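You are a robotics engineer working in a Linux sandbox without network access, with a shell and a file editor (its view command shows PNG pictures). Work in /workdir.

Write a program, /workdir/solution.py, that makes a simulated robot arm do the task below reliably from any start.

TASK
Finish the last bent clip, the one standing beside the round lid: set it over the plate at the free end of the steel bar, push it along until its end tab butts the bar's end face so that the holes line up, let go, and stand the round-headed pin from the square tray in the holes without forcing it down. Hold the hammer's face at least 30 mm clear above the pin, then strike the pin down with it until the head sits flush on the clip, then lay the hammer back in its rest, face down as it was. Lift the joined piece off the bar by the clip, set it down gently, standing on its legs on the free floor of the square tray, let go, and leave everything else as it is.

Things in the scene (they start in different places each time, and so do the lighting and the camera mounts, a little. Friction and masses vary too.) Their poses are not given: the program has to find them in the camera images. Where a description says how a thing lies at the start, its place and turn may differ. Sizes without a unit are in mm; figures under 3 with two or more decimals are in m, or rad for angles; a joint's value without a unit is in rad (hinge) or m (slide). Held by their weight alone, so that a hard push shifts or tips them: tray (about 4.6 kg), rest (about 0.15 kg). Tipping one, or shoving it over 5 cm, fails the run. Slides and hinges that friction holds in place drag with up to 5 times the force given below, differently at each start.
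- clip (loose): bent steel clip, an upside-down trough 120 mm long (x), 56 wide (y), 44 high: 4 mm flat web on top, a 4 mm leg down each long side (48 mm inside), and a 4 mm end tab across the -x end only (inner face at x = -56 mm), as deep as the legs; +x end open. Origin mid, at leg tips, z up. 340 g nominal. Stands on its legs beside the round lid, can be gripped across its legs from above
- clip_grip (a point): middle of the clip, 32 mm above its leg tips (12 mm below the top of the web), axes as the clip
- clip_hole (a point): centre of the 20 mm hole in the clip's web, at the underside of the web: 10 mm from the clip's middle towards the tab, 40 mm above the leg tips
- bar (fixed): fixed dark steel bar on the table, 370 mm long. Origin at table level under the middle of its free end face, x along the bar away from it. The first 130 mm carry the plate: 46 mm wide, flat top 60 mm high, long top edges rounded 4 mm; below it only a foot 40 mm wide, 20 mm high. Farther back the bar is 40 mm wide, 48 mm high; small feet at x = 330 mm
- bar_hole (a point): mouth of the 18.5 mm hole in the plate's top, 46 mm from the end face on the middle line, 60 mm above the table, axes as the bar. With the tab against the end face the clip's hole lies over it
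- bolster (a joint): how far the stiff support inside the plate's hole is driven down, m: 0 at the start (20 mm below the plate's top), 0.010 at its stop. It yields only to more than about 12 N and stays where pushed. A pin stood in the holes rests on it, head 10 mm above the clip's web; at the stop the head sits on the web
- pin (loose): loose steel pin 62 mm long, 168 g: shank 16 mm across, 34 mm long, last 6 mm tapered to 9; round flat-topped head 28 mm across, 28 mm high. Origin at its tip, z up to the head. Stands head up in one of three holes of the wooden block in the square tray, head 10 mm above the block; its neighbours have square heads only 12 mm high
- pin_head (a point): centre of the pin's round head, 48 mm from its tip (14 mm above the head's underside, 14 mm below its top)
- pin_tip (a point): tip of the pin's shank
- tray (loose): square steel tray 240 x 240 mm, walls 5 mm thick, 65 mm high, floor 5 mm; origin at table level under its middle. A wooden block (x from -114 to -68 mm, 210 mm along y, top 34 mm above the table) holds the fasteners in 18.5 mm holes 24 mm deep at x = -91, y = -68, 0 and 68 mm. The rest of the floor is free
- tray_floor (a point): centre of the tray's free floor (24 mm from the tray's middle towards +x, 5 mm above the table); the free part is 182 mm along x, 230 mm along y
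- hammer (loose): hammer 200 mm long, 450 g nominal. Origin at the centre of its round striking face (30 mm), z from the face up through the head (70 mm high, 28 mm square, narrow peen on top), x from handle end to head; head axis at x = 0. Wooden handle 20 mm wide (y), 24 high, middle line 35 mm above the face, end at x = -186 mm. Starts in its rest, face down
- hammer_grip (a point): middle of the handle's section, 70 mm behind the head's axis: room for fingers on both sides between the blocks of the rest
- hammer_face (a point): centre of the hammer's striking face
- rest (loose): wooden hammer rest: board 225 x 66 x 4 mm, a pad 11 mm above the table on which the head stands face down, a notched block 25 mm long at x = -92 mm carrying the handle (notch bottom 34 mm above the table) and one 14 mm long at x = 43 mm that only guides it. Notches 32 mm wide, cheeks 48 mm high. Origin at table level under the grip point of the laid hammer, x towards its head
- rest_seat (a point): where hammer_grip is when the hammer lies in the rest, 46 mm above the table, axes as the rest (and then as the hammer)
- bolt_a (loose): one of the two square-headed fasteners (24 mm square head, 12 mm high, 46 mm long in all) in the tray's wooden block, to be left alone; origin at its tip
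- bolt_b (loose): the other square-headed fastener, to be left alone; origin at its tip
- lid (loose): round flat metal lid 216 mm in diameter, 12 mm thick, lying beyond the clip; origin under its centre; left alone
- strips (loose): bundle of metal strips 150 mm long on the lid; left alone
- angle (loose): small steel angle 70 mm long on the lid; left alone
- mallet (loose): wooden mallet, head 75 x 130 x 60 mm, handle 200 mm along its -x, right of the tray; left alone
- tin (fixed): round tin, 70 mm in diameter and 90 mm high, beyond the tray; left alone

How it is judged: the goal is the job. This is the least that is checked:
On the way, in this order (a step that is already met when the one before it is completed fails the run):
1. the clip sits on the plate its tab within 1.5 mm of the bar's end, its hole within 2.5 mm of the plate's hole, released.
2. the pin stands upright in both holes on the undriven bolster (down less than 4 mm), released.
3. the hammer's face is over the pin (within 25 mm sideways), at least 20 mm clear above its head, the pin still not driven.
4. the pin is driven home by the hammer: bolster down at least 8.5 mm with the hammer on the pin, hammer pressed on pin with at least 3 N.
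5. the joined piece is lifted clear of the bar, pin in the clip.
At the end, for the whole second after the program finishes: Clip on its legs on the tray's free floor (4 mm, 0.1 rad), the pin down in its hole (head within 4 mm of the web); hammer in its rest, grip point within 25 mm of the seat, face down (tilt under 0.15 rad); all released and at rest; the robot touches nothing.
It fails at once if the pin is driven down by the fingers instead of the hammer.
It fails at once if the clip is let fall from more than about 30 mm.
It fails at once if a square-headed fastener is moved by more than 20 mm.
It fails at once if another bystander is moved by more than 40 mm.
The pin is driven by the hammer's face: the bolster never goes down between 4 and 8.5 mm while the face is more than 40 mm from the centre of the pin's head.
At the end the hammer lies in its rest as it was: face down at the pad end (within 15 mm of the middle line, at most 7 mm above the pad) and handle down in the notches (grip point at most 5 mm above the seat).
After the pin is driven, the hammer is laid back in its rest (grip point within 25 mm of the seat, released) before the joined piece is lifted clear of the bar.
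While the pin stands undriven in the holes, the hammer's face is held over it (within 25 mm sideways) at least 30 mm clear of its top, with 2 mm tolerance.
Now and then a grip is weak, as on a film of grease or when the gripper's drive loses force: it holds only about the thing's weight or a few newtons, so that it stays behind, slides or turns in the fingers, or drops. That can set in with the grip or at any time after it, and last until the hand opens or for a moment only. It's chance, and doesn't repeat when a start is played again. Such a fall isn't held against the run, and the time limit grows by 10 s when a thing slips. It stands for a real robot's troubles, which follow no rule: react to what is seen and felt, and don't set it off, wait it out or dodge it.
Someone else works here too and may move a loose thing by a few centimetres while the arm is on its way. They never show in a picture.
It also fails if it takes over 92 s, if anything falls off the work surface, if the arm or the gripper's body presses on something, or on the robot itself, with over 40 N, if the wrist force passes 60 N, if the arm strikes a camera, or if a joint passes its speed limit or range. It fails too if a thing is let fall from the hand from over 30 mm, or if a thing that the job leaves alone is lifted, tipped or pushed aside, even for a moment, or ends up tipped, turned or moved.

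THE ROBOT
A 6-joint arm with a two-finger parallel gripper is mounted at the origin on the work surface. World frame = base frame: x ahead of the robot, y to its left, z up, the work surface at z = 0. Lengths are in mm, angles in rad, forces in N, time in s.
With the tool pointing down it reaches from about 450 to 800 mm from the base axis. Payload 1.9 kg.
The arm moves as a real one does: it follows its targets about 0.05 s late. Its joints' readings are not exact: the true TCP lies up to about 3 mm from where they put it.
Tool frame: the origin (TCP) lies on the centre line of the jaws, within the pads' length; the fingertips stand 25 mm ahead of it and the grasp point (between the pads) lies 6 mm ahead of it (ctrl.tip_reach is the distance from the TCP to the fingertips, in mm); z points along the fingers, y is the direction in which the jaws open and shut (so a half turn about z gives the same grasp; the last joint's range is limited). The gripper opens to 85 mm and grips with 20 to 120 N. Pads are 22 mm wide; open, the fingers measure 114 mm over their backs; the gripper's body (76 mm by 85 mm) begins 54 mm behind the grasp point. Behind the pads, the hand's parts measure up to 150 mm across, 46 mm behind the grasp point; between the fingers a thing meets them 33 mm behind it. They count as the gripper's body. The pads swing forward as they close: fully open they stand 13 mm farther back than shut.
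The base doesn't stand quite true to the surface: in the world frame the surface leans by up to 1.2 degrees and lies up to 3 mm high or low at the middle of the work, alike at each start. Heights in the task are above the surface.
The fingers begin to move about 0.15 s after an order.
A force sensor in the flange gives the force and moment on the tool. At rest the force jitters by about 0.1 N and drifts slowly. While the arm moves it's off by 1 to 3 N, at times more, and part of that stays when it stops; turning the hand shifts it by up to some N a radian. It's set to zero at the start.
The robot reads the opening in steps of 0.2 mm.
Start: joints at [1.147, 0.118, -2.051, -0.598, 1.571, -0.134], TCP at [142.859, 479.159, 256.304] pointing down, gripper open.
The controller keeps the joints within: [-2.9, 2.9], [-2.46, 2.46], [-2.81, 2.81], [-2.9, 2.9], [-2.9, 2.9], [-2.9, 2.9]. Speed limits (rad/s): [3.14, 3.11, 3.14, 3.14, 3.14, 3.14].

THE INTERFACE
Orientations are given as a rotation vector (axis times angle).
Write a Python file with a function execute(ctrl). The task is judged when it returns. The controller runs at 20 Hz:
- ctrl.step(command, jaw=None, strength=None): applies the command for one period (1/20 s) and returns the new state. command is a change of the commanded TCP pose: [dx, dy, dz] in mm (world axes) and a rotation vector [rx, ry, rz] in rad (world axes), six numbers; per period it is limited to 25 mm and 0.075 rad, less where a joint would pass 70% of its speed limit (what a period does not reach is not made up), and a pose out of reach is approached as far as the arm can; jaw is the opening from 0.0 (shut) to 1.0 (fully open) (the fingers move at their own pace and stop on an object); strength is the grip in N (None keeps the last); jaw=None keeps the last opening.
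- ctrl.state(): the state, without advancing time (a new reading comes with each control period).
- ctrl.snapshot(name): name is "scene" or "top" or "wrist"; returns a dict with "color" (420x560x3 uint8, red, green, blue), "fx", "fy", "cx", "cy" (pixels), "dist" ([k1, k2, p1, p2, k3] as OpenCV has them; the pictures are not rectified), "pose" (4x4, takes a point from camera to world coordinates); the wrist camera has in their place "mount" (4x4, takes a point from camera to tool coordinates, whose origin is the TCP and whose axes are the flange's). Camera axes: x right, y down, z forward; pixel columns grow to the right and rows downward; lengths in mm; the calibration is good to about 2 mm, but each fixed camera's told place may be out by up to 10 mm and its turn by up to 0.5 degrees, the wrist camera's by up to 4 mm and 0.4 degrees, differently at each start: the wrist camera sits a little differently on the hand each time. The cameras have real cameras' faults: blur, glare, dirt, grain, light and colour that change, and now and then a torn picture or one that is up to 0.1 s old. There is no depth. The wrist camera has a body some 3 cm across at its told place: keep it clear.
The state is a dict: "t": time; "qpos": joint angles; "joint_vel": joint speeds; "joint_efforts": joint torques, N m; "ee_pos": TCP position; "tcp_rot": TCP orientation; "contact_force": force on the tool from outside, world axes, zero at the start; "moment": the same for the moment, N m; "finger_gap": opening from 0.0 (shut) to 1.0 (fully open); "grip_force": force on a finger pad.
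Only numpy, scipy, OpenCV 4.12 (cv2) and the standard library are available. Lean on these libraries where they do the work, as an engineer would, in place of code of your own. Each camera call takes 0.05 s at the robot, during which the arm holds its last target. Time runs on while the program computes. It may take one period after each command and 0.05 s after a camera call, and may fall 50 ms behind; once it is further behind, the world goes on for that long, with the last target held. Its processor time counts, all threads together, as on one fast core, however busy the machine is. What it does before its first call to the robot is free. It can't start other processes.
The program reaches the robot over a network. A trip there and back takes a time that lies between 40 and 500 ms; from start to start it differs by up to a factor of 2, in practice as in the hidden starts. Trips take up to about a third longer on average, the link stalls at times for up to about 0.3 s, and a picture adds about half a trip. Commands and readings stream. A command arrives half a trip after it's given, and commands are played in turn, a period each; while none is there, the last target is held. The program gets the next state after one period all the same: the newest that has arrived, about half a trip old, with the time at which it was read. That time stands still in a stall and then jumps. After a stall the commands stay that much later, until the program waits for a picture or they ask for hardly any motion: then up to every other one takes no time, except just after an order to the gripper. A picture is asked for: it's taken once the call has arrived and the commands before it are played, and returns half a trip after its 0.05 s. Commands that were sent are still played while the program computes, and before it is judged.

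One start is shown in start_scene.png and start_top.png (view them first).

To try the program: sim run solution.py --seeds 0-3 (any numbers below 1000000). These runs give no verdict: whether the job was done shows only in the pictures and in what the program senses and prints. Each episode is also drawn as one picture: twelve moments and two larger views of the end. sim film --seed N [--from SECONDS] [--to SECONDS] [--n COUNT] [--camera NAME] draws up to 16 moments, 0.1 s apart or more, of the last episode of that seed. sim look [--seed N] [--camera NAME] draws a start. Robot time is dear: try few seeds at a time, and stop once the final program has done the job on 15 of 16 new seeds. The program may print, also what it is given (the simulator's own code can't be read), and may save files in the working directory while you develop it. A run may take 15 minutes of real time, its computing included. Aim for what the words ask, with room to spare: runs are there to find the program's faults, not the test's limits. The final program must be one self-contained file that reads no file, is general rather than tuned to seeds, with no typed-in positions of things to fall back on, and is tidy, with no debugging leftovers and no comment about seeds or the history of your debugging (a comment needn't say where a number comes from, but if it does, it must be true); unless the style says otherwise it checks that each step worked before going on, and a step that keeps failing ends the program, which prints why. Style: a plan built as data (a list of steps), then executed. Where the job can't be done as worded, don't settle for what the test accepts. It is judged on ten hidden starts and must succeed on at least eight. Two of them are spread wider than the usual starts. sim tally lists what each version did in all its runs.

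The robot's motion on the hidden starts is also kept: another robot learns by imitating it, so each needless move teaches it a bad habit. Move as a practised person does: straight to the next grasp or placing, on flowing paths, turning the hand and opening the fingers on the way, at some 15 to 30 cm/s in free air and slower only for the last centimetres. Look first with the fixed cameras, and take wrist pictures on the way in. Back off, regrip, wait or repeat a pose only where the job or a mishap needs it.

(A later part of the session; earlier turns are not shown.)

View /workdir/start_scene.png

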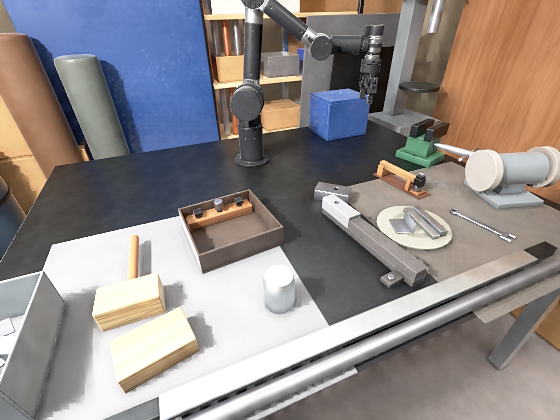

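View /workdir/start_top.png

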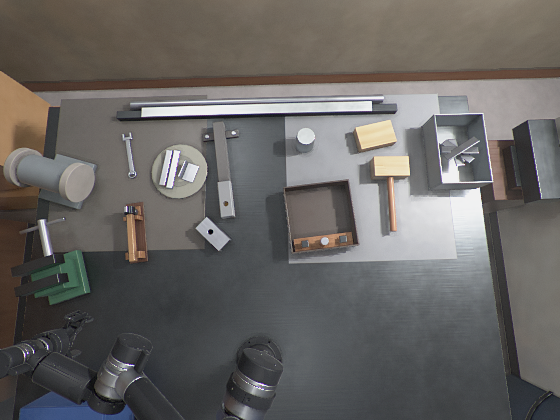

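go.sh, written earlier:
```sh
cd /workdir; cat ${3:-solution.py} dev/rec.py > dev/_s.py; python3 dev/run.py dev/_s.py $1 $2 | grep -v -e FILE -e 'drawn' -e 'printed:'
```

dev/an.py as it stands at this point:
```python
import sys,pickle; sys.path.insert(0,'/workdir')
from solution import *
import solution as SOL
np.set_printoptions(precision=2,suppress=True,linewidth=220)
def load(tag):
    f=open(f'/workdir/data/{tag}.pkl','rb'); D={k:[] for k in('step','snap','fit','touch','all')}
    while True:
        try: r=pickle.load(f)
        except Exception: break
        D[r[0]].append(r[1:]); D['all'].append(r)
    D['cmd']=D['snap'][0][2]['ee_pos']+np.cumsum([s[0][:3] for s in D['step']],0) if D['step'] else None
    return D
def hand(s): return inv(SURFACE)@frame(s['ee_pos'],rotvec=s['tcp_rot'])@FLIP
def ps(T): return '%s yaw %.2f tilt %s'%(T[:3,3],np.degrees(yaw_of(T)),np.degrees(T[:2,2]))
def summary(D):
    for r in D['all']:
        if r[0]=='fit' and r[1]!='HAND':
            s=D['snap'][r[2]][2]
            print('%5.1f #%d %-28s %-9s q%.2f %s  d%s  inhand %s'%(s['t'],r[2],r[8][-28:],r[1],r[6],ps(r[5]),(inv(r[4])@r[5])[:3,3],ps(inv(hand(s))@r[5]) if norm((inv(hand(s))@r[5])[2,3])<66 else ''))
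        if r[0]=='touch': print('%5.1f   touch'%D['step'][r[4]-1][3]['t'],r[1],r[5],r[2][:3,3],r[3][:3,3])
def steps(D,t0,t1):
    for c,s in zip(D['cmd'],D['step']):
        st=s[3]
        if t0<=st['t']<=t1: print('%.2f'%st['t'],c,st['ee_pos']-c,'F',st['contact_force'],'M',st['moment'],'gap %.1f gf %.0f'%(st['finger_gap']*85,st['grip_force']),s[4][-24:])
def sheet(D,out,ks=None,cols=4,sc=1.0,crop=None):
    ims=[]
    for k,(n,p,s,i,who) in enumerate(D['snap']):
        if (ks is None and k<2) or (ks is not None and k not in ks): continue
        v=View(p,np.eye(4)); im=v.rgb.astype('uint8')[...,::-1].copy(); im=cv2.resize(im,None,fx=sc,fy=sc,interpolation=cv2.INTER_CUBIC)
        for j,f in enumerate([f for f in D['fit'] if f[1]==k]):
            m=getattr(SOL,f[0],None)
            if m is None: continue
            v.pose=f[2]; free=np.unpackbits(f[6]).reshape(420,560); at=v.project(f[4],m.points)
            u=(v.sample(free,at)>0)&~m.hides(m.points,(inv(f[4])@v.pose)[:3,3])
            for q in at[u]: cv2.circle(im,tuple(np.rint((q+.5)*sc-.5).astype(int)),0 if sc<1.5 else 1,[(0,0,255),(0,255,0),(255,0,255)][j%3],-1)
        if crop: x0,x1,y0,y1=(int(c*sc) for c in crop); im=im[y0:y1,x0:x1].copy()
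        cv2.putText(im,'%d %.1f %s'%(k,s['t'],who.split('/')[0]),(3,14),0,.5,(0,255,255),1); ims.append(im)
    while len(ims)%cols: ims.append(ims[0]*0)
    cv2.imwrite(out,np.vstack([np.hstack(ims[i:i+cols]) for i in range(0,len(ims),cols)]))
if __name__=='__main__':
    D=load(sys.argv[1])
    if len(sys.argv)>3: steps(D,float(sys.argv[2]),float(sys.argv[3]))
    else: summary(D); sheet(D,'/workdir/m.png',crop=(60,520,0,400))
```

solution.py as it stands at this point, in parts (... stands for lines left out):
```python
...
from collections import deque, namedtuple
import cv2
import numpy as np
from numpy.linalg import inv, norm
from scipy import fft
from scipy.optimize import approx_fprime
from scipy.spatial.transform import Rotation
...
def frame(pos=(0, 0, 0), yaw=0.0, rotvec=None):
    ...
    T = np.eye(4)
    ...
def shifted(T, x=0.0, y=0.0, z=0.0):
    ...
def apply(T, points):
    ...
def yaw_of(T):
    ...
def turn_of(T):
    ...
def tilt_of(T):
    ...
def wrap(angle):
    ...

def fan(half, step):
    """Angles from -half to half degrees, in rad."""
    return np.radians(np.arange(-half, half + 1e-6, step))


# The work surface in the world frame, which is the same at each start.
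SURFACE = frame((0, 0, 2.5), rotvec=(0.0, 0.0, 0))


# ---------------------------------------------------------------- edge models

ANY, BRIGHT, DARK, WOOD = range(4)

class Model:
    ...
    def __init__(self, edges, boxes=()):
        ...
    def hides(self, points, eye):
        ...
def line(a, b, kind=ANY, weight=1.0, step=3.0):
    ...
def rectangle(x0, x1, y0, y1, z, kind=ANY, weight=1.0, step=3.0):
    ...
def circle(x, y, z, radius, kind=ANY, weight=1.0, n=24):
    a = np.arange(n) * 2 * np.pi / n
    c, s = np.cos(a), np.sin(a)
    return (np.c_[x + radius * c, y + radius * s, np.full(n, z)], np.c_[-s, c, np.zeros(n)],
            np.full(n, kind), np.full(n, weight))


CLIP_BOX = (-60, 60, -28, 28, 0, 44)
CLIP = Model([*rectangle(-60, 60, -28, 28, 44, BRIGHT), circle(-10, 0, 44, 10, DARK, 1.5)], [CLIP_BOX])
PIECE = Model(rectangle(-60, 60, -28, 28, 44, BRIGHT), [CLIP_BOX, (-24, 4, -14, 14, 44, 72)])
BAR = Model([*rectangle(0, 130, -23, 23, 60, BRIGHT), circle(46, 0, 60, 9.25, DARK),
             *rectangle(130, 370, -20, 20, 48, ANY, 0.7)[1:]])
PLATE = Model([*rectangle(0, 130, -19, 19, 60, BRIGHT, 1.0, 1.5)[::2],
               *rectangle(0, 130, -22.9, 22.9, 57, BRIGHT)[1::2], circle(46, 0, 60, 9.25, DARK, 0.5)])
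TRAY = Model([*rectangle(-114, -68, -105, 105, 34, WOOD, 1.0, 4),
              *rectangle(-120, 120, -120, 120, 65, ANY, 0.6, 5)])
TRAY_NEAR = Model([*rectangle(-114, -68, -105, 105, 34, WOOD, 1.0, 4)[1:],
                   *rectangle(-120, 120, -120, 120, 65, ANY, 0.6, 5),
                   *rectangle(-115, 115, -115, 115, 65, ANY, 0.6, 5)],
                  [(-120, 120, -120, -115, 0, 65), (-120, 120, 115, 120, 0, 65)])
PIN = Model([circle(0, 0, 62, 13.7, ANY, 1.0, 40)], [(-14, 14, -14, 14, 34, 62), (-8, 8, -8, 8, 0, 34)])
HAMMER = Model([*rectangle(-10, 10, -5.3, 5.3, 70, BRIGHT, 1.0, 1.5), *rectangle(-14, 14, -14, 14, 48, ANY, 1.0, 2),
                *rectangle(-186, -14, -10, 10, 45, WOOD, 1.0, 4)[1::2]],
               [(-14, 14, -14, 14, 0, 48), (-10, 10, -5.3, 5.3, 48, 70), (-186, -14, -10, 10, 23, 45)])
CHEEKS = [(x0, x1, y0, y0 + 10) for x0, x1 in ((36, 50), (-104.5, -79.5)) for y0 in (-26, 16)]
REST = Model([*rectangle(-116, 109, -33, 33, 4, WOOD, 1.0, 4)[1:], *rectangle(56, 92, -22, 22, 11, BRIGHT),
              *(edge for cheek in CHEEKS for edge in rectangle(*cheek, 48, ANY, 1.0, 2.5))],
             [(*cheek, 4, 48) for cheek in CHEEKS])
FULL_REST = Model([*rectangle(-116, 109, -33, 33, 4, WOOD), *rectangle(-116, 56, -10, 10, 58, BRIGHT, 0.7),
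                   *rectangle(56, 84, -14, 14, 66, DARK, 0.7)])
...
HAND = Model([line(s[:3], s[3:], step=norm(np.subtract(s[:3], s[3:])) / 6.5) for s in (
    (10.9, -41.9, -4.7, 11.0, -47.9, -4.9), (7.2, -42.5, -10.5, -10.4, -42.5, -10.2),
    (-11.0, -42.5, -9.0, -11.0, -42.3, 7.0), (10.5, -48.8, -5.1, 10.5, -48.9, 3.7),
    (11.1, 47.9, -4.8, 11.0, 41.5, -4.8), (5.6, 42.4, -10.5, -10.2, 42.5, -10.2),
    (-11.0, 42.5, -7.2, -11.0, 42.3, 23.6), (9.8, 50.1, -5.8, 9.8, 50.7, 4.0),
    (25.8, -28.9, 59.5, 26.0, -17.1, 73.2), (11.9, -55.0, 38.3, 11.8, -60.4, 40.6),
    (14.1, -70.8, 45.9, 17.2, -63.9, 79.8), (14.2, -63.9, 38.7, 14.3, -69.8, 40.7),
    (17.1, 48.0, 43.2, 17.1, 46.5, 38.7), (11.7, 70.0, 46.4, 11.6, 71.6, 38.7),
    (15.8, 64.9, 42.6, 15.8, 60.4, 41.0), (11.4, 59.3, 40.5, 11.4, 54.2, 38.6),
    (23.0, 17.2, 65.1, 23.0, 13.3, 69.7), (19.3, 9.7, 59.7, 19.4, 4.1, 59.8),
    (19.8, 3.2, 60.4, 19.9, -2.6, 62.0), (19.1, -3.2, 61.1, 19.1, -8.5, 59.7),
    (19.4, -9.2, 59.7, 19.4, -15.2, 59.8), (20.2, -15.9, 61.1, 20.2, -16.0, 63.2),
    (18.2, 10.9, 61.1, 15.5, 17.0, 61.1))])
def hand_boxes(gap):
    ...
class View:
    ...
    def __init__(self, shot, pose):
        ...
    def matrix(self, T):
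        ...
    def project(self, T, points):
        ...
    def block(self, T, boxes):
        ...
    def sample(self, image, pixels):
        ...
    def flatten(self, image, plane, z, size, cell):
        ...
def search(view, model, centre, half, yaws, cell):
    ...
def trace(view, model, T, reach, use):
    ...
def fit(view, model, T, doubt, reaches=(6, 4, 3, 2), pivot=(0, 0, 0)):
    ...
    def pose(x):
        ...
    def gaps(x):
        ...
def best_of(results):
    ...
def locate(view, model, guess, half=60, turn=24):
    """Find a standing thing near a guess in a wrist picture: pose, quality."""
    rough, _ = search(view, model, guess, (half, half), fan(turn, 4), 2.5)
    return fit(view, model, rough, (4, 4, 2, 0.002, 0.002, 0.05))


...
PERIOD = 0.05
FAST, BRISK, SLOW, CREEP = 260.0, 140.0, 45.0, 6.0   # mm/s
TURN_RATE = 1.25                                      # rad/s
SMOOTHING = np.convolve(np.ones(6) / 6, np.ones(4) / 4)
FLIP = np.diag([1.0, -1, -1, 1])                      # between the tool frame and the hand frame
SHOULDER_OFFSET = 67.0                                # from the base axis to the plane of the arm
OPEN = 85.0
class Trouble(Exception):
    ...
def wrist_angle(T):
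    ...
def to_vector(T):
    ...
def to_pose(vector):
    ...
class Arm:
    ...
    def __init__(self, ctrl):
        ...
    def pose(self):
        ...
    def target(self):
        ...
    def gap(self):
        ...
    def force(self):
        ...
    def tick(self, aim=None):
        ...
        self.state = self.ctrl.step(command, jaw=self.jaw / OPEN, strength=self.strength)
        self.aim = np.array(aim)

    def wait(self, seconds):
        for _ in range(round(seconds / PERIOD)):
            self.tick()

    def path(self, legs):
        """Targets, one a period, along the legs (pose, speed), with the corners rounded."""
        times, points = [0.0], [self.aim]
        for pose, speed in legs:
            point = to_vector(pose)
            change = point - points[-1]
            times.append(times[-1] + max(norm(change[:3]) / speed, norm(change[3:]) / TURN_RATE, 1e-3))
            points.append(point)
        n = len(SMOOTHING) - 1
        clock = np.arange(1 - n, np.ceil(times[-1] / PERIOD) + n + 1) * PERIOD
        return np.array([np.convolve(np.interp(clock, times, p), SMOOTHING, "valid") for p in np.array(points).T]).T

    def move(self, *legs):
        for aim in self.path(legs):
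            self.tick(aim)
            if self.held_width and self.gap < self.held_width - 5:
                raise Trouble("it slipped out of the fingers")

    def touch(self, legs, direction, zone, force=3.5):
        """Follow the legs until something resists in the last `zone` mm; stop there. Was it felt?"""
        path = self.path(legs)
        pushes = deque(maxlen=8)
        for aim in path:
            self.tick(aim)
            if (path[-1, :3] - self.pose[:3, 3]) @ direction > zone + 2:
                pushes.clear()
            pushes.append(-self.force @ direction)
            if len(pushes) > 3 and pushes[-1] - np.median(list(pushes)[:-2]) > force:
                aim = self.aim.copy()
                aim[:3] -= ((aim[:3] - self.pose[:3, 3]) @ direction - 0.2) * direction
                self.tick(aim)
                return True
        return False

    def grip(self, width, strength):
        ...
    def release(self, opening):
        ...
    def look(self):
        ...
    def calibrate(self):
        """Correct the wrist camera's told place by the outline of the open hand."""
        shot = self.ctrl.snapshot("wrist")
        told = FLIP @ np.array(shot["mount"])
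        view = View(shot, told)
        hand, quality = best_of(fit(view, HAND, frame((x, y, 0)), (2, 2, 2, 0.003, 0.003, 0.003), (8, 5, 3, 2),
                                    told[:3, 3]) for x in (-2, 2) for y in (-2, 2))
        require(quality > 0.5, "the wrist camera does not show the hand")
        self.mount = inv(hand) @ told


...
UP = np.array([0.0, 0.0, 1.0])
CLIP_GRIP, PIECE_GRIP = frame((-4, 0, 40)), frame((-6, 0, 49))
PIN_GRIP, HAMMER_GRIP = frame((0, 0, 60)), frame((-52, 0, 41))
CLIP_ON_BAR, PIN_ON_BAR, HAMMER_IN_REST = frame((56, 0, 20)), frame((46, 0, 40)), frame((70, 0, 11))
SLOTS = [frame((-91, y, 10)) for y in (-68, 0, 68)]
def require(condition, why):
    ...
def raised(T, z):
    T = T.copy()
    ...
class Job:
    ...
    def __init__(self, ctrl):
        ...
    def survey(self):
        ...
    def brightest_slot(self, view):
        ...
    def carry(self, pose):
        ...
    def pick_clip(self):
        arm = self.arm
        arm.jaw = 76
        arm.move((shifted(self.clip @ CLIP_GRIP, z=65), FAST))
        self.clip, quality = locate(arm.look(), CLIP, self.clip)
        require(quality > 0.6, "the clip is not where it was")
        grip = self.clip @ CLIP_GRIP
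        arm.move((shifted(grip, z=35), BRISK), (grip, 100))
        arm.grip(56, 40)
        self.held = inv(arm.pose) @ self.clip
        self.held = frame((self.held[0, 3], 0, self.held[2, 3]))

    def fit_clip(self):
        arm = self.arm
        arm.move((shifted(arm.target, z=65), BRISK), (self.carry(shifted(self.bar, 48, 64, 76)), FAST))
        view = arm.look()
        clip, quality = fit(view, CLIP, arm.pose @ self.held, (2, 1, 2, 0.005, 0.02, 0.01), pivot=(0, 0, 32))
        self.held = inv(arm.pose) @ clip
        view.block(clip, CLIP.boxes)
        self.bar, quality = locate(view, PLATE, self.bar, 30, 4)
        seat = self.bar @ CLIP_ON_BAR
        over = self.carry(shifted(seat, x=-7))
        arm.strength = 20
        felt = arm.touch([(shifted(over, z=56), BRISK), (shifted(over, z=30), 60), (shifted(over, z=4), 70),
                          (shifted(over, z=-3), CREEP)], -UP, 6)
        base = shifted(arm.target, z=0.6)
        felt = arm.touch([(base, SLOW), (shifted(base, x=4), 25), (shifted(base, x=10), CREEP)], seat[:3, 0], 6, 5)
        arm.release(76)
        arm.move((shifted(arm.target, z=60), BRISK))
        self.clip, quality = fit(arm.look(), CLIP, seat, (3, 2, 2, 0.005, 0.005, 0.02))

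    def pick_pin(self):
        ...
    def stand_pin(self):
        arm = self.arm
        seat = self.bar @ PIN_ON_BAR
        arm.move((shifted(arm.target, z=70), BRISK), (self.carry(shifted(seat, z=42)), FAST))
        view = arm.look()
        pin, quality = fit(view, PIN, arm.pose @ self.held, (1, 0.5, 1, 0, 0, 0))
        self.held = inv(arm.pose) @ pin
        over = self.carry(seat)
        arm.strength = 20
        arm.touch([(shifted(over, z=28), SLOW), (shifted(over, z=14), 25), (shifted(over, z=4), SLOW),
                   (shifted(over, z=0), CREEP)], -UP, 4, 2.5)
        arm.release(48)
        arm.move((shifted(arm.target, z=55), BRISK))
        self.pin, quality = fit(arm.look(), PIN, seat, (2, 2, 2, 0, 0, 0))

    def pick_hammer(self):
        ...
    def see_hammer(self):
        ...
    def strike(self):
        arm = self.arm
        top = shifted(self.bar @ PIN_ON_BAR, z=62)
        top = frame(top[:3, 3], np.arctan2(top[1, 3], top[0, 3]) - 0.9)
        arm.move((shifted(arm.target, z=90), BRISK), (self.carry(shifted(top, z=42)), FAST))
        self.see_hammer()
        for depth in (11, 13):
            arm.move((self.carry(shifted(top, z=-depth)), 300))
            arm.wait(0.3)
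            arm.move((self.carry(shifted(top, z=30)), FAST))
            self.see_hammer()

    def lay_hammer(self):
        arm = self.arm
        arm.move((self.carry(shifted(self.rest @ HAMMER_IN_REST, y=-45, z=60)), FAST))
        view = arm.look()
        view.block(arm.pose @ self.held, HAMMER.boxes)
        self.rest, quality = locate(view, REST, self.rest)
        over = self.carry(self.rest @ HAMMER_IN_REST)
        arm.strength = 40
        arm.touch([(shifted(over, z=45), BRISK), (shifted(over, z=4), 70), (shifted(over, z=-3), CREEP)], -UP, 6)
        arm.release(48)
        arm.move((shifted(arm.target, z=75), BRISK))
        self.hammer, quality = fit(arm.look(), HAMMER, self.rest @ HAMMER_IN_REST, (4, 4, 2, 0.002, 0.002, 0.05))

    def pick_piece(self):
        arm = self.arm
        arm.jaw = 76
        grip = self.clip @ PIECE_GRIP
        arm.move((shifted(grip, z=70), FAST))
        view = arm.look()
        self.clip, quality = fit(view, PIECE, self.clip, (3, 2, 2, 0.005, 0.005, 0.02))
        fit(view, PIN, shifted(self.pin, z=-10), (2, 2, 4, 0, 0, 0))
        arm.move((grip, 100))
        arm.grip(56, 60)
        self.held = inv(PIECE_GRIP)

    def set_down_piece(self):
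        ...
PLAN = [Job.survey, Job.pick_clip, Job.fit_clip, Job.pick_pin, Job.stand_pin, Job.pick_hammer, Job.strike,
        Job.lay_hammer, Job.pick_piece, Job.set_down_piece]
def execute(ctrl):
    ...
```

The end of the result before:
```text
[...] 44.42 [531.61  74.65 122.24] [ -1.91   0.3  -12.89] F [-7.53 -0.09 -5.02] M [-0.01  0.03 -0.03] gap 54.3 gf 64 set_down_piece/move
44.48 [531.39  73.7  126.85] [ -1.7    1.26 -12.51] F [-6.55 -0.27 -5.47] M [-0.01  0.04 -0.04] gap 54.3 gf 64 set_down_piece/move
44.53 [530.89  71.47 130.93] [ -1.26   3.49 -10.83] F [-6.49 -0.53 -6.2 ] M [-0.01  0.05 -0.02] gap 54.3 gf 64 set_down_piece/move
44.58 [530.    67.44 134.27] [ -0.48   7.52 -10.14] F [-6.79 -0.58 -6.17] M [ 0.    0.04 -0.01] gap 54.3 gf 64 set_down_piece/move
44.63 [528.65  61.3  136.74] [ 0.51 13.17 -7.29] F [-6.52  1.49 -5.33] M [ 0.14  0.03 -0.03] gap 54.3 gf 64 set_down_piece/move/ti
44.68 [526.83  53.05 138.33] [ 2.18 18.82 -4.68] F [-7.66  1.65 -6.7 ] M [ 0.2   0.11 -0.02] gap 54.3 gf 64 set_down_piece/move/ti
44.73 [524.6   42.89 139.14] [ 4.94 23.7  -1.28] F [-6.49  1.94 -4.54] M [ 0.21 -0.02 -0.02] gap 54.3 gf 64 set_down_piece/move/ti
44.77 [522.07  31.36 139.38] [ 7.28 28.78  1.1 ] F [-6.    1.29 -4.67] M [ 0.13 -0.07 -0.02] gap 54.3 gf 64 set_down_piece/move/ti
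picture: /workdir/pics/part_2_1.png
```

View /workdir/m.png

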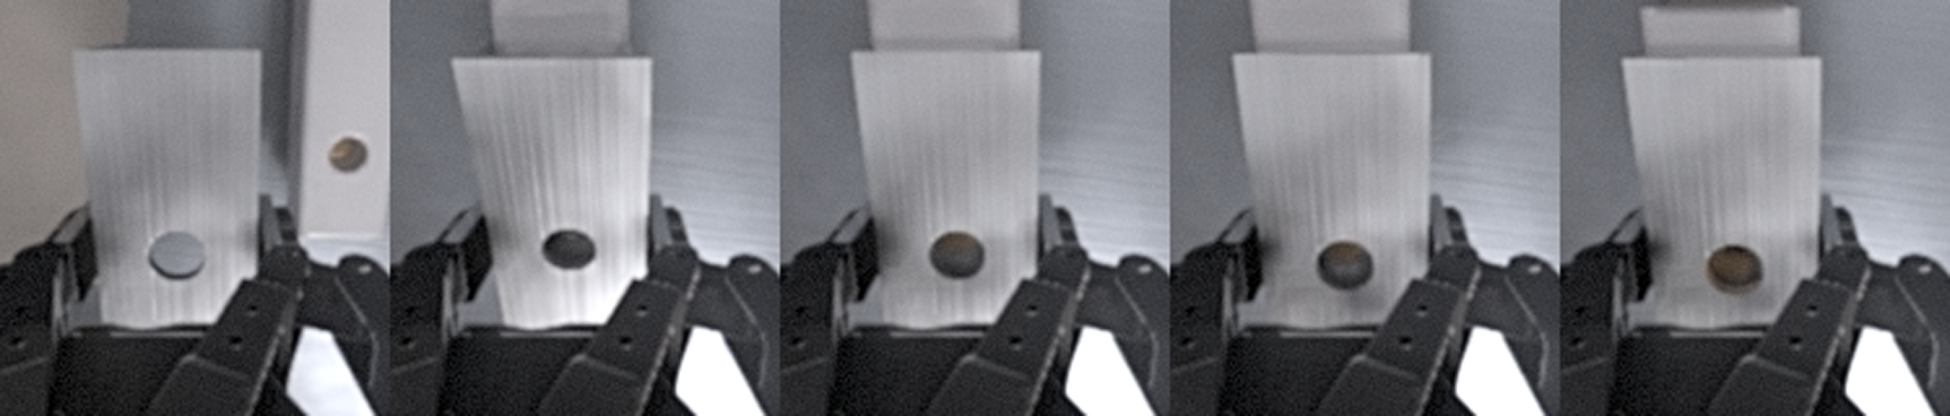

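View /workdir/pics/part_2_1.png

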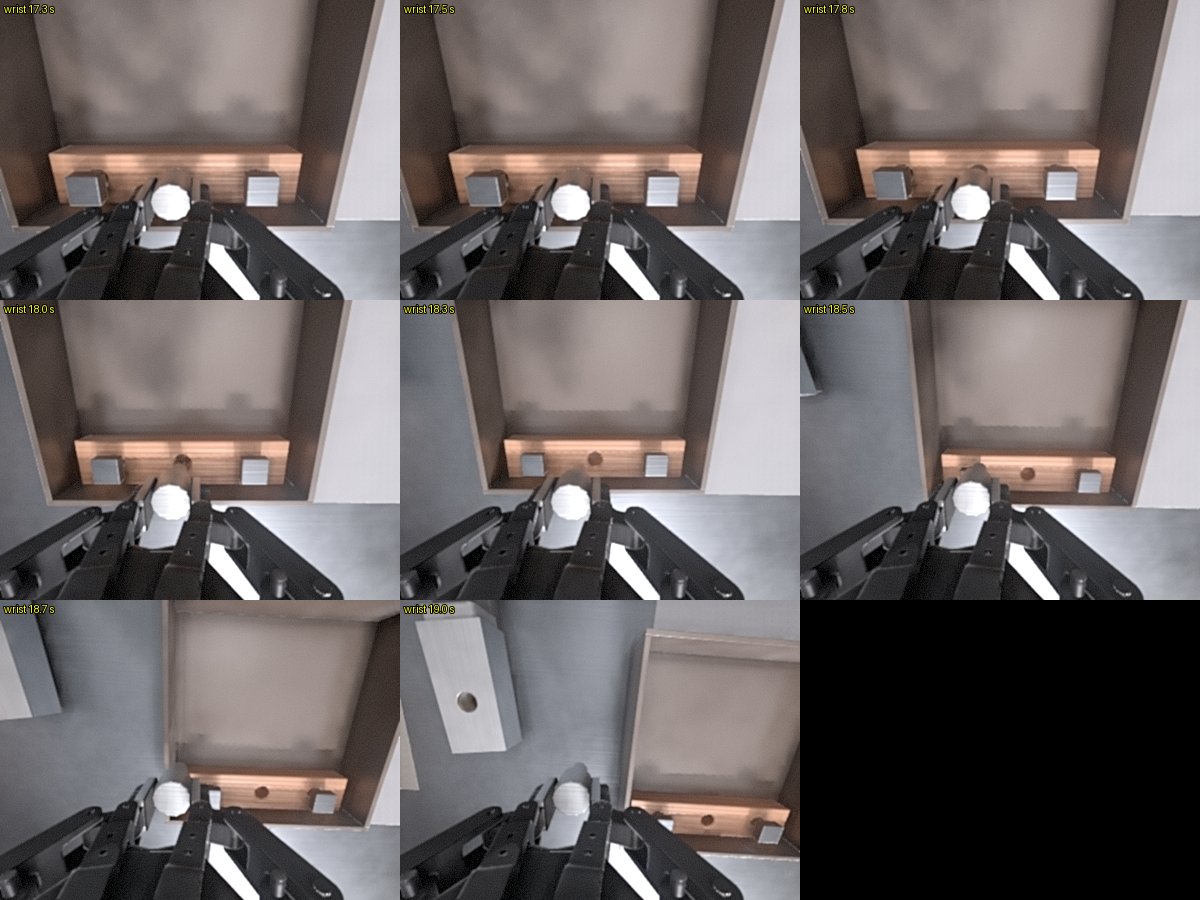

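```bash
cd /workdir; python3 - <<'E'
import re
s=open('solution.py').read()
a=s.index('    def touch('); b=s.index('    def grip(')
s=s[:a]+'''    def touch(self, legs, direction, force):
        """Follow the legs until something resists along `direction`, and stop there. Was it felt?"""
        free = self.force
        for aim in self.path(legs):
            speed = norm(aim[:3] - self.aim[:3]) / PERIOD
            self.tick(aim)
            if (free - self.force) @ direction > force + speed / 12:
                aim[:3] -= ((aim[:3] - self.pose[:3, 3]) @ direction - 0.3) * direction
                self.tick(aim)
                return True
        return False

'''+s[b:]
s=s.replace("        arm.strength = 20\n","").replace("        arm.strength = 40\n","")
s=s.replace("-UP, 6)","-UP, 5)").replace("seat[:3, 0], 6, 5)","seat[:3, 0], 8)").replace("-UP, 7)","-UP, 5)")
s=s.replace('''(shifted(over, z=28), SLOW), (shifted(over, z=14), 25), (shifted(over, z=4), SLOW),
                   (shifted(over, z=0), CREEP)], -UP, 4, 2.5)''','''(shifted(over, z=30), SLOW), (shifted(over, z=3), 22),
                   (shifted(over, z=-1.5), CREEP)], -UP, 3)''')
s=s.replace("circle(0, 0, 62, 13.7, ANY, 1.0, 40)","circle(0, 0, 62, 13, ANY, 1.0, 40)")
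s=s.replace("(1, 0.5, 1, 0, 0, 0))","(0.5, 0.3, 4, 0, 0, 0), (10, 6, 4, 3, 2))")
s=s.replace("*rectangle(0, 130, -22.9, 22.9, 57, BRIGHT)[1::2], circle(46, 0, 60, 9.25, DARK, 0.5)])","rectangle(0, 130, -22.8, 22.8, 57.3, BRIGHT)[1], circle(46, 0, 60, 9.5, DARK, 1.5)])")
s=s.replace("return fit(view, model, rough, (4, 4, 2, 0.002, 0.002, 0.05))","return fit(view, model, rough, (4, 4, 0.5, 0.002, 0.002, 0.05))")
s=s.replace("SURFACE = frame((0, 0, 2.5), rotvec=(0.0, 0.0, 0))","SURFACE = frame((0, 0, 2.7), rotvec=(0.004, 0.0, 0))")
s=s.replace("self.bar, quality = locate(view, PLATE, self.bar, 30, 4)","self.bar, quality = locate(view, PLATE, self.bar, 30, 4)")
s=s.replace("arm.move((shifted(arm.target, z=70), BRISK), (self.carry(shifted(seat","arm.move((shifted(arm.target, z=22), 70), (shifted(arm.target, z=70), BRISK), (self.carry(shifted(seat")
s=s.replace("arm.grip(56, 60)","arm.grip(56, 40)")
s=s.replace('''        for depth in (11, 13):
            arm.move((self.carry(shifted(top, z=-depth)), 300))
            arm.wait(0.3)
            arm.move((self.carry(shifted(top, z=30)), FAST))''','''        for depth in (15.5,):
            arm.move((self.carry(shifted(top, z=-depth)), 450), smoothing=np.ones(4) / 4)
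            arm.wait(0.3)
            arm.move((self.carry(shifted(top, z=8)), FAST))''')
s=s.replace("def path(self, legs):","def path(self, legs, smoothing=SMOOTHING):").replace("len(SMOOTHING)","len(smoothing)").replace('SMOOTHING, "valid"','smoothing, "valid"').replace("def move(self, *legs):\n        for aim in self.path(legs):","def move(self, *legs, smoothing=SMOOTHING):\n        for aim in self.path(legs, smoothing):")
s=s.replace("arm.move((self.carry(shifted(self.rest @ HAMMER_IN_REST, y=-45, z=60)), FAST))","arm.move((self.carry(shifted(self.rest @ HAMMER_IN_REST, y=-45, z=65)), FAST))")
s=s.replace("hand, quality = best_of","hand, quality = best_of")
open('solution.py','w').write(s)
s=open('dev/an.py').read()
s=s.replace("if __name__","""def events(D):
    S=[s[3] for s in D['step']]; o=[]; last=-9
    for i in range(4,len(S)-1):
        if D['step'][i][1]==0 and D['step'][i-12][1]==0 and S[i-4]['grip_force']>15 and S[i]['grip_force']<.7*S[i-4]['grip_force'] and S[i]['t']>last+1:
            last=S[i]['t']; o.append('  DIP t=%.1f %s '%(last,D['step'][i][4])+' '.join('%.0f/%.1f'%(s['grip_force'],s['finger_gap']*85) for s in S[i-2:i+10]))
    F=np.array([s['contact_force'] for s in S]); n=norm(F-F[np.maximum(np.arange(len(F))-10,0)],axis=1); who=[s[4].split('/')[0] for s in D['step']]
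    o.append('  dF '+' '.join('%s:%.0f'%(w,max(n[i] for i in range(len(n)) if who[i]==w)) for w in dict.fromkeys(who)))
    print('\\n'.join(o))
if __name__""").replace("else: summary(D);","else: summary(D); events(D);").replace("and r[1]!='HAND':","and r[1]!='HAND' and r[8]!='survey':")
open('dev/an.py','w').write(s)
E
bash dev/go.sh 2-3 a; bash dev/go.sh 7-9 a; for i in 2 3 7 8 9; do echo SEED $i; python3 dev/an.py a_$i; cp m.png m$i.png; done
```

```text
seed 2: ran (46.28 s, 0.17 s of it while the program computed)
  peaks (forces smoothed over 0.04 s; joint_speed as a share of its limit): {'wrist_N': 29.57, 'joint_speed': 0.54}; upsets: ['clip was moved 19 mm at 1.9 s']
seed 3: ran (47.51 s, 0.32 s of it while the program computed)
  peaks (forces smoothed over 0.04 s; joint_speed as a share of its limit): {'wrist_N': 35.81, 'joint_speed': 0.53}; upsets: ['clip was moved 25 mm at 1.6 s']
2 run

seed 7: ran (45.21 s, 0.35 s of it while the program computed)
  peaks (forces smoothed over 0.04 s; joint_speed as a share of its limit): {'wrist_N': 30.59, 'joint_speed': 0.49}
seed 8: ran (46.43 s, 0.21 s of it while the program computed)
  peaks (forces smoothed over 0.04 s; joint_speed as a share of its limit): {'wrist_N': 36.56, 'joint_speed': 0.47}; upsets: ['clip was moved 16 mm at 2.2 s']
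seed 9: ran (6.27 s, 0.35 s of it while the program computed)
  peaks (forces smoothed over 0.04 s; joint_speed as a share of its limit): {'wrist_N': 8.09, 'joint_speed': 0.22}; upsets: ['clip was moved 22 mm at 1.8 s']
    Traceback (most recent call last):
      File "/workdir/dev/_s.py", line 649, in execute
        try: _exec(_R)
             ~~~~~^^^^
      File "/workdir/dev/_s.py", line 618, in execute
        step(job)
        ~~~~^^^^^
      File "/workdir/dev/_s.py", line 496, in fit_clip
        arm.move((shifted(arm.target, z=65), BRISK), (self.carry(shifted(self.bar, 48, 64, 76)), FAST))
        ~~~~~~~~^^^^^^^^^^^^^^^^^^^^^^^^^^^^^^^^^^^^^^^^^^^^^^^^^^^^^^^^^^^^^^^^^^^^^^^^^^^^^^^^^^^^^^^
      File "/workdir/dev/_s.py", line 377, in move
        raise Trouble("it slipped out of the fingers")
    program.Trouble: it slipped out of the fingers
3 run

SEED 2
  3.0 #2 pick_clip                    CLIP      q0.98 [393.19 275.18   0.13] yaw -54.06 tilt [-0.02  0.02]  d[-0.34 -1.12  0.13]  inhand 
  6.5 #3 fit_clip                     CLIP      q0.98 [513.29 148.12  76.74] yaw -6.55 tilt [-0.8  0.1]  d[ 0.37 -0.13 -0.21]  inhand [  4.08  -0.13 -40.96] yaw 0.15 tilt [-0.74 -0.03]
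  6.5 #3 fit_clip                     PLATE     q0.94 [449.87  91.81  -0.3 ] yaw -6.71 tilt [ 0.01 -0.  ]  d[-1.54  0.96 -0.3 ]  inhand 
  8.9   touch True fit_clip [495.88  86.92  61.18] [495.03  86.66  61.05]
 10.2   touch True fit_clip [501.84  86.74  61.53] [502.01  85.82  61.52]
 11.8 #4 fit_clip                     CLIP      q0.97 [505.78  86.03  20.57] yaw -6.68 tilt [-0.25 -0.01]  d[0.19 0.78 0.89]  inhand 
 13.3 #5 pick_pin                     TRAY_NEAR q0.93 [ 536.74 -196.88   -0.03] yaw -3.78 tilt [-0.02 -0.  ]  d[-0.28  1.74 -0.03]  inhand 
 13.3 #5 pick_pin                     PIN       q0.97 [ 449.68 -123.37    9.98] yaw -3.78 tilt [-0.02 -0.  ]  d[-0.71 -0.38  0.04]  inhand 
 17.1 #6 stand_pin                    PIN       q0.57 [495.69  85.79  82.32] yaw -6.78 tilt [-0.06  0.01]  d[ 0.07  0.03 -0.04]  inhand [ -0.42   0.03 -61.08] yaw 0.00 tilt [0. 0.]
 19.6   touch True stand_pin [496.48  86.56 101.61] [495.99  86.36 101.33]
 21.2 #7 stand_pin                    PIN       q0.77 [496.67  86.15  39.1 ] yaw -6.71 tilt [ 0.01 -0.  ]  d[ 1.13 -0.16 -0.59]  inhand 
 23.5 #8 pick_hammer                  HAMMER    q0.84 [496.32 493.3    9.63] yaw 7.69 tilt [-0.01 -0.01]  d[ 2.27 -0.9  -1.37]  inhand 
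 23.5 #8 pick_hammer                  REST      q0.95 [426.54 484.44  -0.67] yaw 7.56 tilt [-0.01 -0.02]  d[ 1.93 -0.62 -0.67]  inhand 
 28.1 #9 strike/see_hammer            HAMMER    q0.66 [496.22  86.44 144.67] yaw -41.61 tilt [-0.65  0.47]  d[-0.2   0.13 -0.45]  inhand [ 51.51   0.13 -41.89] yaw 0.05 tilt [-0.62 -0.05]
 29.5 #10 strike/see_hammer            HAMMER    q0.64 [495.37  86.46 109.95] yaw -41.68 tilt [-0.32  0.29]  d[ 0.33  0.09 -0.38]  inhand [ 51.84   0.22 -42.27] yaw 0.06 tilt [-1.   -0.06]
 31.6 #11 lay_hammer                   REST      q0.82 [426.32 484.39  -0.69] yaw 7.71 tilt [-0.   -0.02]  d[-0.22 -0.02 -0.02]  inhand 
 33.0   touch True lay_hammer [446.01 487.93  59.25] [445.12 486.8   59.07]
 34.6 #12 lay_hammer                   HAMMER    q0.76 [493.54 493.52  10.09] yaw 7.95 tilt [-0.02 -0.02]  d[-2.16  0.04 -0.23]  inhand 
 36.9 #13 pick_piece                   PIECE     q1.00 [505.8   85.96  20.89] yaw -6.59 tilt [-0.43 -0.04]  d[ 0.03 -0.06  0.32]  inhand 
 36.9 #13 pick_piece                   PIN       q0.77 [496.53  85.45  28.42] yaw -6.71 tilt [ 0.01 -0.  ]  d[-0.05 -0.71 -0.68]  inhand 
 41.3 #14 set_down_piece               PIECE     q0.95 [ 526.29 -195.65   85.34] yaw -3.73 tilt [-0.43  0.08]  d[-0.38 -0.13 -0.46]  inhand [  5.62  -0.13 -49.46] yaw 0.01 tilt [-0.35  0.  ]
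 41.3 #14 set_down_piece               TRAY_NEAR q0.78 [ 530.36 -196.87   -0.73] yaw -3.58 tilt [-0.06  0.01]  d[-1.37 -0.41 -0.69]  inhand 
 43.4   touch True set_down_piece [ 549.5  -197.91   54.65] [ 548.95 -197.91   54.35]
 44.9 #15 set_down_piece               PIECE     q1.00 [ 555.55 -198.77    5.23] yaw -3.58 tilt [-0.25 -0.03]  d[ 1.27 -0.32  0.93]  inhand 
  dF pick_clip:3 fit_clip:25 pick_pin:4 stand_pin:11 pick_hammer:6 strike:50 lay_hammer:13 pick_piece:17 set_down_piece:22
SEED 3
  3.1 #2 pick_clip                    CLIP      q0.96 [468.42 268.14   0.57] yaw -63.63 tilt [-0.01 -0.  ]  d[-0.78 -0.76  0.57]  inhand 
  6.8 #3 fit_clip                     CLIP      q0.85 [525.51  23.32  77.69] yaw 1.53 tilt [-0.8  -0.02]  d[ 0.03 -0.   -0.29]  inhand [  4.6   -0.   -40.78] yaw 0.09 tilt [-0.58 -0.02]
  6.8 #3 fit_clip                     PLATE     q0.94 [478.4  -34.96  -0.36] yaw 1.80 tilt [ 0.02 -0.  ]  d[ 2.34  0.48 -0.36]  inhand 
  9.2   touch True fit_clip [523.97 -34.05  60.87] [523.19 -33.54  60.67]
 10.4   touch True fit_clip [530.44 -33.12  61.15] [530.72 -33.32  61.18]
 11.8 #4 fit_clip                     CLIP      q0.95 [534.63 -33.07  20.8 ] yaw 1.76 tilt [-0.25 -0.06]  d[0.25 0.13 1.18]  inhand 
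 13.8 #5 pick_pin                     TRAY_NEAR q0.97 [ 598.33 -258.93   -0.25] yaw 0.55 tilt [-0.02  0.05]  d[-1.88  0.46 -0.25]  inhand 
 13.8 #5 pick_pin                     PIN       q1.00 [ 507.81 -328.49    9.81] yaw 0.55 tilt [-0.02  0.05]  d[-0.17 -0.7   0.04]  inhand 
 17.9 #6 stand_pin                    PIN       q0.67 [524.66 -32.71  81.68] yaw 1.90 tilt [-0.04  0.04]  d[ 0.09  0.02 -0.88]  inhand [ -0.4    0.02 -61.39] yaw 0.00 tilt [0. 0.]
 20.3   touch True stand_pin [525.17 -33.43 100.93] [524.81 -33.53 100.66]
 21.6 #7 stand_pin                    PIN       q0.88 [524.99 -34.01  39.53] yaw 1.80 tilt [ 0.02 -0.  ]  d[ 0.58 -0.5  -0.09]  inhand 
 24.3 #8 pick_hammer                  HAMMER    q0.77 [463.03 480.13  11.84] yaw 11.04 tilt [-0.   -0.01]  d[ 1.1  -0.94  0.84]  inhand 
 24.3 #8 pick_hammer                  REST      q0.87 [394.13 467.76  -0.19] yaw 10.70 tilt [ 0.01 -0.04]  d[ 1.1  -0.59 -0.19]  inhand 
 29.2 #9 strike/see_hammer            HAMMER    q0.67 [524.61 -34.19 146.28] yaw -55.27 tilt [-0.08  0.32]  d[0.42 0.08 1.23]  inhand [ 51.87   0.08 -40.73] yaw -0.04 tilt [-0.15  0.14]
 30.6 #10 strike/see_hammer            HAMMER    q0.49 [525.25 -33.25 111.75] yaw -55.11 tilt [-0.76  1.19]  d[0.22 0.57 1.29]  inhand [ 52.09   0.65 -39.44] yaw 0.14 tilt [-1.46  0.19]
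 33.0 #11 lay_hammer                   REST      q0.80 [393.68 467.93  -0.19] yaw 10.53 tilt [ 0.01 -0.05]  d[-0.41  0.25  0.  ]  inhand 
 34.4   touch True lay_hammer [412.97 471.39  55.56] [412.49 470.69  55.25]
 35.9 #12 lay_hammer                   HAMMER    q0.75 [464.13 480.66   9.89] yaw 10.67 tilt [ 0.01 -0.06]  d[ 1.59 -0.35 -0.92]  inhand 
 38.7 #13 pick_piece                   PIECE     q0.99 [534.65 -33.06  20.92] yaw 1.79 tilt [-0.46 -0.11]  d[0.03 0.01 0.12]  inhand 
 38.7 #13 pick_piece                   PIN       q0.81 [524.87 -34.43  28.82] yaw 1.80 tilt [ 0.02 -0.  ]  d[-0.13 -0.42 -0.71]  inhand 
 42.6 #14 set_down_piece               PIECE     q1.00 [ 587.99 -259.54   85.96] yaw 0.45 tilt [-0.23  0.04]  d[-0.28  0.02 -0.39]  inhand [  5.72   0.02 -49.39] yaw 0.00 tilt [-0.03  0.  ]
 42.6 #14 set_down_piece               TRAY_NEAR q0.51 [ 593.08 -254.33   -0.4 ] yaw 0.54 tilt [-0.04  0.05]  d[ 2.29  2.15 -0.15]  inhand 
 44.7   touch True set_down_piece [ 612.01 -254.01   55.04] [ 611.35 -254.13   54.75]
 46.2 #15 set_down_piece               PIECE     q1.00 [ 618.09 -254.1     5.68] yaw 0.56 tilt [-0.23  0.  ]  d[ 1.02 -0.01  1.07]  inhand 
  dF pick_clip:4 fit_clip:22 pick_pin:6 stand_pin:7 pick_hammer:7 strike:43 lay_hammer:14 pick_piece:19 set_down_piece:25
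SEED 7
  3.4 #2 pick_clip                    CLIP      q0.95 [485.31 124.     0.61] yaw -39.08 tilt [-0.01 -0.  ]  d[-0.53  0.51  0.61]  inhand 
  6.5 #3 fit_clip                     CLIP      q0.93 [486.54  68.17  76.83] yaw -4.51 tilt [-0.86  0.01]  d[ 0.52  0.   -0.48]  inhand [  4.28   0.   -41.03] yaw -0.02 tilt [-0.67 -0.03]
  6.5 #3 fit_clip                     PLATE     q0.98 [435.44  10.42  -0.37] yaw -4.22 tilt [ 0.02 -0.01]  d[-2.25 -0.96 -0.37]  inhand 
  8.9   touch True fit_clip [481.29   6.89  61.03] [480.51   7.12  60.84]
 10.2   touch True fit_clip [487.67   6.7   61.41] [487.95   6.57  61.33]
 11.8 #4 fit_clip                     CLIP      q0.97 [491.52   6.37  20.35] yaw -4.15 tilt [-0.26 -0.04]  d[0.22 0.08 0.73]  inhand 
 13.8 #5 pick_pin                     TRAY_NEAR q0.96 [ 563.03 -326.62   -1.12] yaw -2.06 tilt [-0.01  0.04]  d[-2.87  1.24 -1.12]  inhand 
 13.8 #5 pick_pin                     PIN       q1.00 [ 471.81 -323.06    8.92] yaw -2.06 tilt [-0.01  0.04]  d[-0.28  0.26  0.05]  inhand 
 17.9 #6 stand_pin                    PIN       q0.60 [480.88   6.33  82.29] yaw -4.29 tilt [-0.01  0.02]  d[ 0.1   0.   -0.09]  inhand [ -0.29   0.   -60.56] yaw 0.00 tilt [0. 0.]
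 20.4   touch True stand_pin [482.11   7.13 100.01] [481.63   7.01  99.75]
 21.9 #7 stand_pin                    PIN       q0.93 [482.5    6.42  38.9 ] yaw -4.22 tilt [ 0.02 -0.01]  d[ 1.22 -0.53 -0.72]  inhand 
 23.7 #8 pick_hammer                  HAMMER    q0.79 [506.45 296.54  12.14] yaw 11.06 tilt [-0.01  0.01]  d[ 1.84 -0.05  1.14]  inhand 
 23.7 #8 pick_hammer                  REST      q0.83 [437.29 283.99  -0.8 ] yaw 10.69 tilt [0.03 0.  ]  d[ 1.55  0.61 -0.8 ]  inhand 
 27.7 #9 strike/see_hammer            HAMMER    q0.69 [481.23   7.62 142.35] yaw -50.64 tilt [ 0.69 -1.05]  d[-0.7   0.17 -2.14]  inhand [ 50.76   0.17 -44.03] yaw 0.07 tilt [ 1.36 -0.12]
 29.1 #10 strike/see_hammer            HAMMER    q0.73 [481.4    6.43 111.91] yaw -50.55 tilt [-0.2   0.42]  d[0.28 0.52 1.76]  inhand [ 51.09   0.69 -42.27] yaw 0.34 tilt [ 1.02 -0.09]
 30.7 #11 lay_hammer                   REST      q0.83 [437.08 283.85  -0.91] yaw 10.75 tilt [0.04 0.01]  d[-0.23 -0.1  -0.11]  inhand 
 32.3   touch True lay_hammer [454.92 287.88  54.56] [455.   286.93  54.43]
 33.8 #12 lay_hammer                   HAMMER    q0.82 [506.44 296.78  10.37] yaw 10.88 tilt [0.02 0.01]  d[ 0.55 -0.23  0.33]  inhand 
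 35.6 #13 pick_piece                   PIECE     q0.99 [491.47   6.15  20.51] yaw -4.15 tilt [-0.45 -0.08]  d[-0.04 -0.22  0.16]  inhand 
 35.6 #13 pick_piece                   PIN       q0.95 [483.08   5.49  33.69] yaw -4.22 tilt [ 0.02 -0.01]  d[ 0.64 -0.89  4.79]  inhand 
 40.0 #14 set_down_piece               PIECE     q0.93 [ 552.89 -324.27   83.87] yaw -2.00 tilt [-0.09  0.  ]  d[-0.64 -0.   -0.9 ]  inhand [  5.36  -0.   -49.9 ] yaw -0.03 tilt [0.02 0.01]
 40.0 #14 set_down_piece               TRAY_NEAR q0.76 [ 557.69 -326.97   -1.24] yaw -1.93 tilt [-0.02  0.07]  d[-0.32  1.95 -0.12]  inhand 
 42.0   touch True set_down_piece [ 576.77 -327.45   55.  ] [ 576.28 -327.54   54.71]
 43.9 #15 set_down_piece               PIECE     q1.00 [ 582.26 -328.1     4.95] yaw -1.85 tilt [-0.2   0.02]  d[ 0.59 -0.31  1.17]  inhand 
  dF pick_clip:6 fit_clip:23 pick_pin:5 stand_pin:8 pick_hammer:11 strike:39 lay_hammer:15 pick_piece:28 set_down_piece:34
SEED 8
  3.3 #2 pick_clip                    CLIP      q0.96 [515.62 205.29   0.93] yaw 70.06 tilt [ 0.01 -0.  ]  d[ 0.3  -0.98  0.93]  inhand 
  6.9 #3 fit_clip                     CLIP      q0.94 [538.11  36.    76.21] yaw 4.77 tilt [-0.72 -0.12]  d[ 1.27  0.01 -0.33]  inhand [  4.68   0.01 -41.  ] yaw -0.10 tilt [-0.66 -0.01]
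  6.9 #3 fit_clip                     PLATE     q0.97 [493.87 -27.69  -0.06] yaw 5.32 tilt [ 0. -0.]  d[ 2.31  0.86 -0.06]  inhand 
  9.1   touch True fit_clip [539.01 -23.5   61.82] [538.47 -23.55  61.63]
 10.5   touch True fit_clip [545.59 -22.92  61.77] [545.85 -22.85  62.12]
 12.1 #4 fit_clip                     CLIP      q0.93 [549.93 -22.54  21.23] yaw 5.37 tilt [-0.29 -0.09]  d[ 0.29 -0.07  1.29]  inhand 
 13.5 #5 pick_pin                     TRAY_NEAR q0.96 [ 564.22 -248.73    0.24] yaw -2.45 tilt [0.01 0.01]  d[-1.96 -1.02  0.24]  inhand 
 13.5 #5 pick_pin                     PIN       q0.82 [ 475.51 -176.67   10.28] yaw -2.45 tilt [0.01 0.01]  d[-0.72  0.2   0.04]  inhand 
 17.0 #6 stand_pin                    PIN       q0.47 [539.62 -22.71  81.55] yaw 5.40 tilt [-0.08  0.01]  d[ 0.1   0.04 -1.25]  inhand [ -0.22   0.04 -61.9 ] yaw 0.00 tilt [0. 0.]
 19.7   touch True stand_pin [540.34 -23.36 101.48] [539.9  -23.45 101.18]
 21.3 #7 stand_pin                    PIN       q0.77 [540.74 -24.02  39.76] yaw 5.32 tilt [ 0. -0.]  d[ 1.   -0.69 -0.18]  inhand 
 23.6 #8 pick_hammer                  HAMMER    q0.70 [444.87 404.63  12.83] yaw 24.62 tilt [-0.01  0.  ]  d[0.14 0.41 1.83]  inhand 
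 23.6 #8 pick_hammer                  REST      q0.89 [380.84 376.14  -0.57] yaw 24.43 tilt [-0.01  0.02]  d[ 0.06  0.06 -0.57]  inhand 
 28.3 #9 strike/see_hammer            HAMMER    q0.70 [538.83 -20.51 143.53] yaw -53.67 tilt [ 1.54 -1.76]  d[-1.82  0.67 -0.81]  inhand [ 49.49   0.67 -42.65] yaw 0.25 tilt [2.41 0.15]
 29.7 #10 strike/see_hammer            HAMMER    q0.65 [540.6  -24.89 114.53] yaw -53.92 tilt [-1.34  2.04]  d[ 1.35 -0.33  3.28]  inhand [ 50.97   0.35 -39.43] yaw 0.43 tilt [0.09 0.28]
 31.8 #11 lay_hammer                   REST      q0.83 [380.73 375.81  -0.51] yaw 24.51 tilt [-0.01  0.02]  d[-0.23 -0.25  0.06]  inhand 
 33.1   touch True lay_hammer [398.95 384.85  56.99] [398.04 383.54  58.14]
 34.6 #12 lay_hammer                   HAMMER    q0.69 [446.53 405.73  11.97] yaw 24.58 tilt [-0.01  0.03]  d[ 2.28 -0.08  1.48]  inhand 
 37.1 #13 pick_piece                   PIECE     q0.99 [550.2  -22.87  21.43] yaw 5.39 tilt [-0.5  -0.17]  d[ 0.23 -0.35  0.2 ]  inhand 
 37.1 #13 pick_piece                   PIN       q0.81 [540.73 -24.41  29.99] yaw 5.32 tilt [ 0. -0.]  d[-0.05 -0.39  0.23]  inhand 
 41.0 #14 set_down_piece               PIECE     q0.95 [ 553.86 -247.68   84.82] yaw -2.38 tilt [-0.03 -0.01]  d[-0.56 -0.09 -1.02]  inhand [  5.44  -0.09 -50.02] yaw 0.06 tilt [0.04 0.  ]
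 41.0 #14 set_down_piece               TRAY_NEAR q0.78 [ 557.69 -248.9    -0.24] yaw -2.23 tilt [0.01 0.02]  d[-1.52 -2.95 -0.48]  inhand 
 43.3   touch True set_down_piece [ 576.59 -249.47   55.49] [ 576.22 -249.51   55.21]
 45.1 #15 set_down_piece               PIECE     q1.00 [ 582.39 -250.17    5.51] yaw -2.29 tilt [-0.18 -0.03]  d[ 0.72 -0.31  0.76]  inhand 
  dF pick_clip:3 fit_clip:24 pick_pin:5 stand_pin:8 pick_hammer:12 strike:41 lay_hammer:14 pick_piece:38 set_down_piece:44
SEED 9
  2.7 #2 pick_clip                    CLIP      q0.89 [393.57 283.75   0.93] yaw 89.94 tilt [0.01 0.04]  d[-0.58 -1.01  0.93]  inhand 
  DIP t=4.8 fit_clip/move/tick 43/54.8 43/54.4 0/51.1 0/46.0
  dF pick_clip:5 fit_clip:9
```

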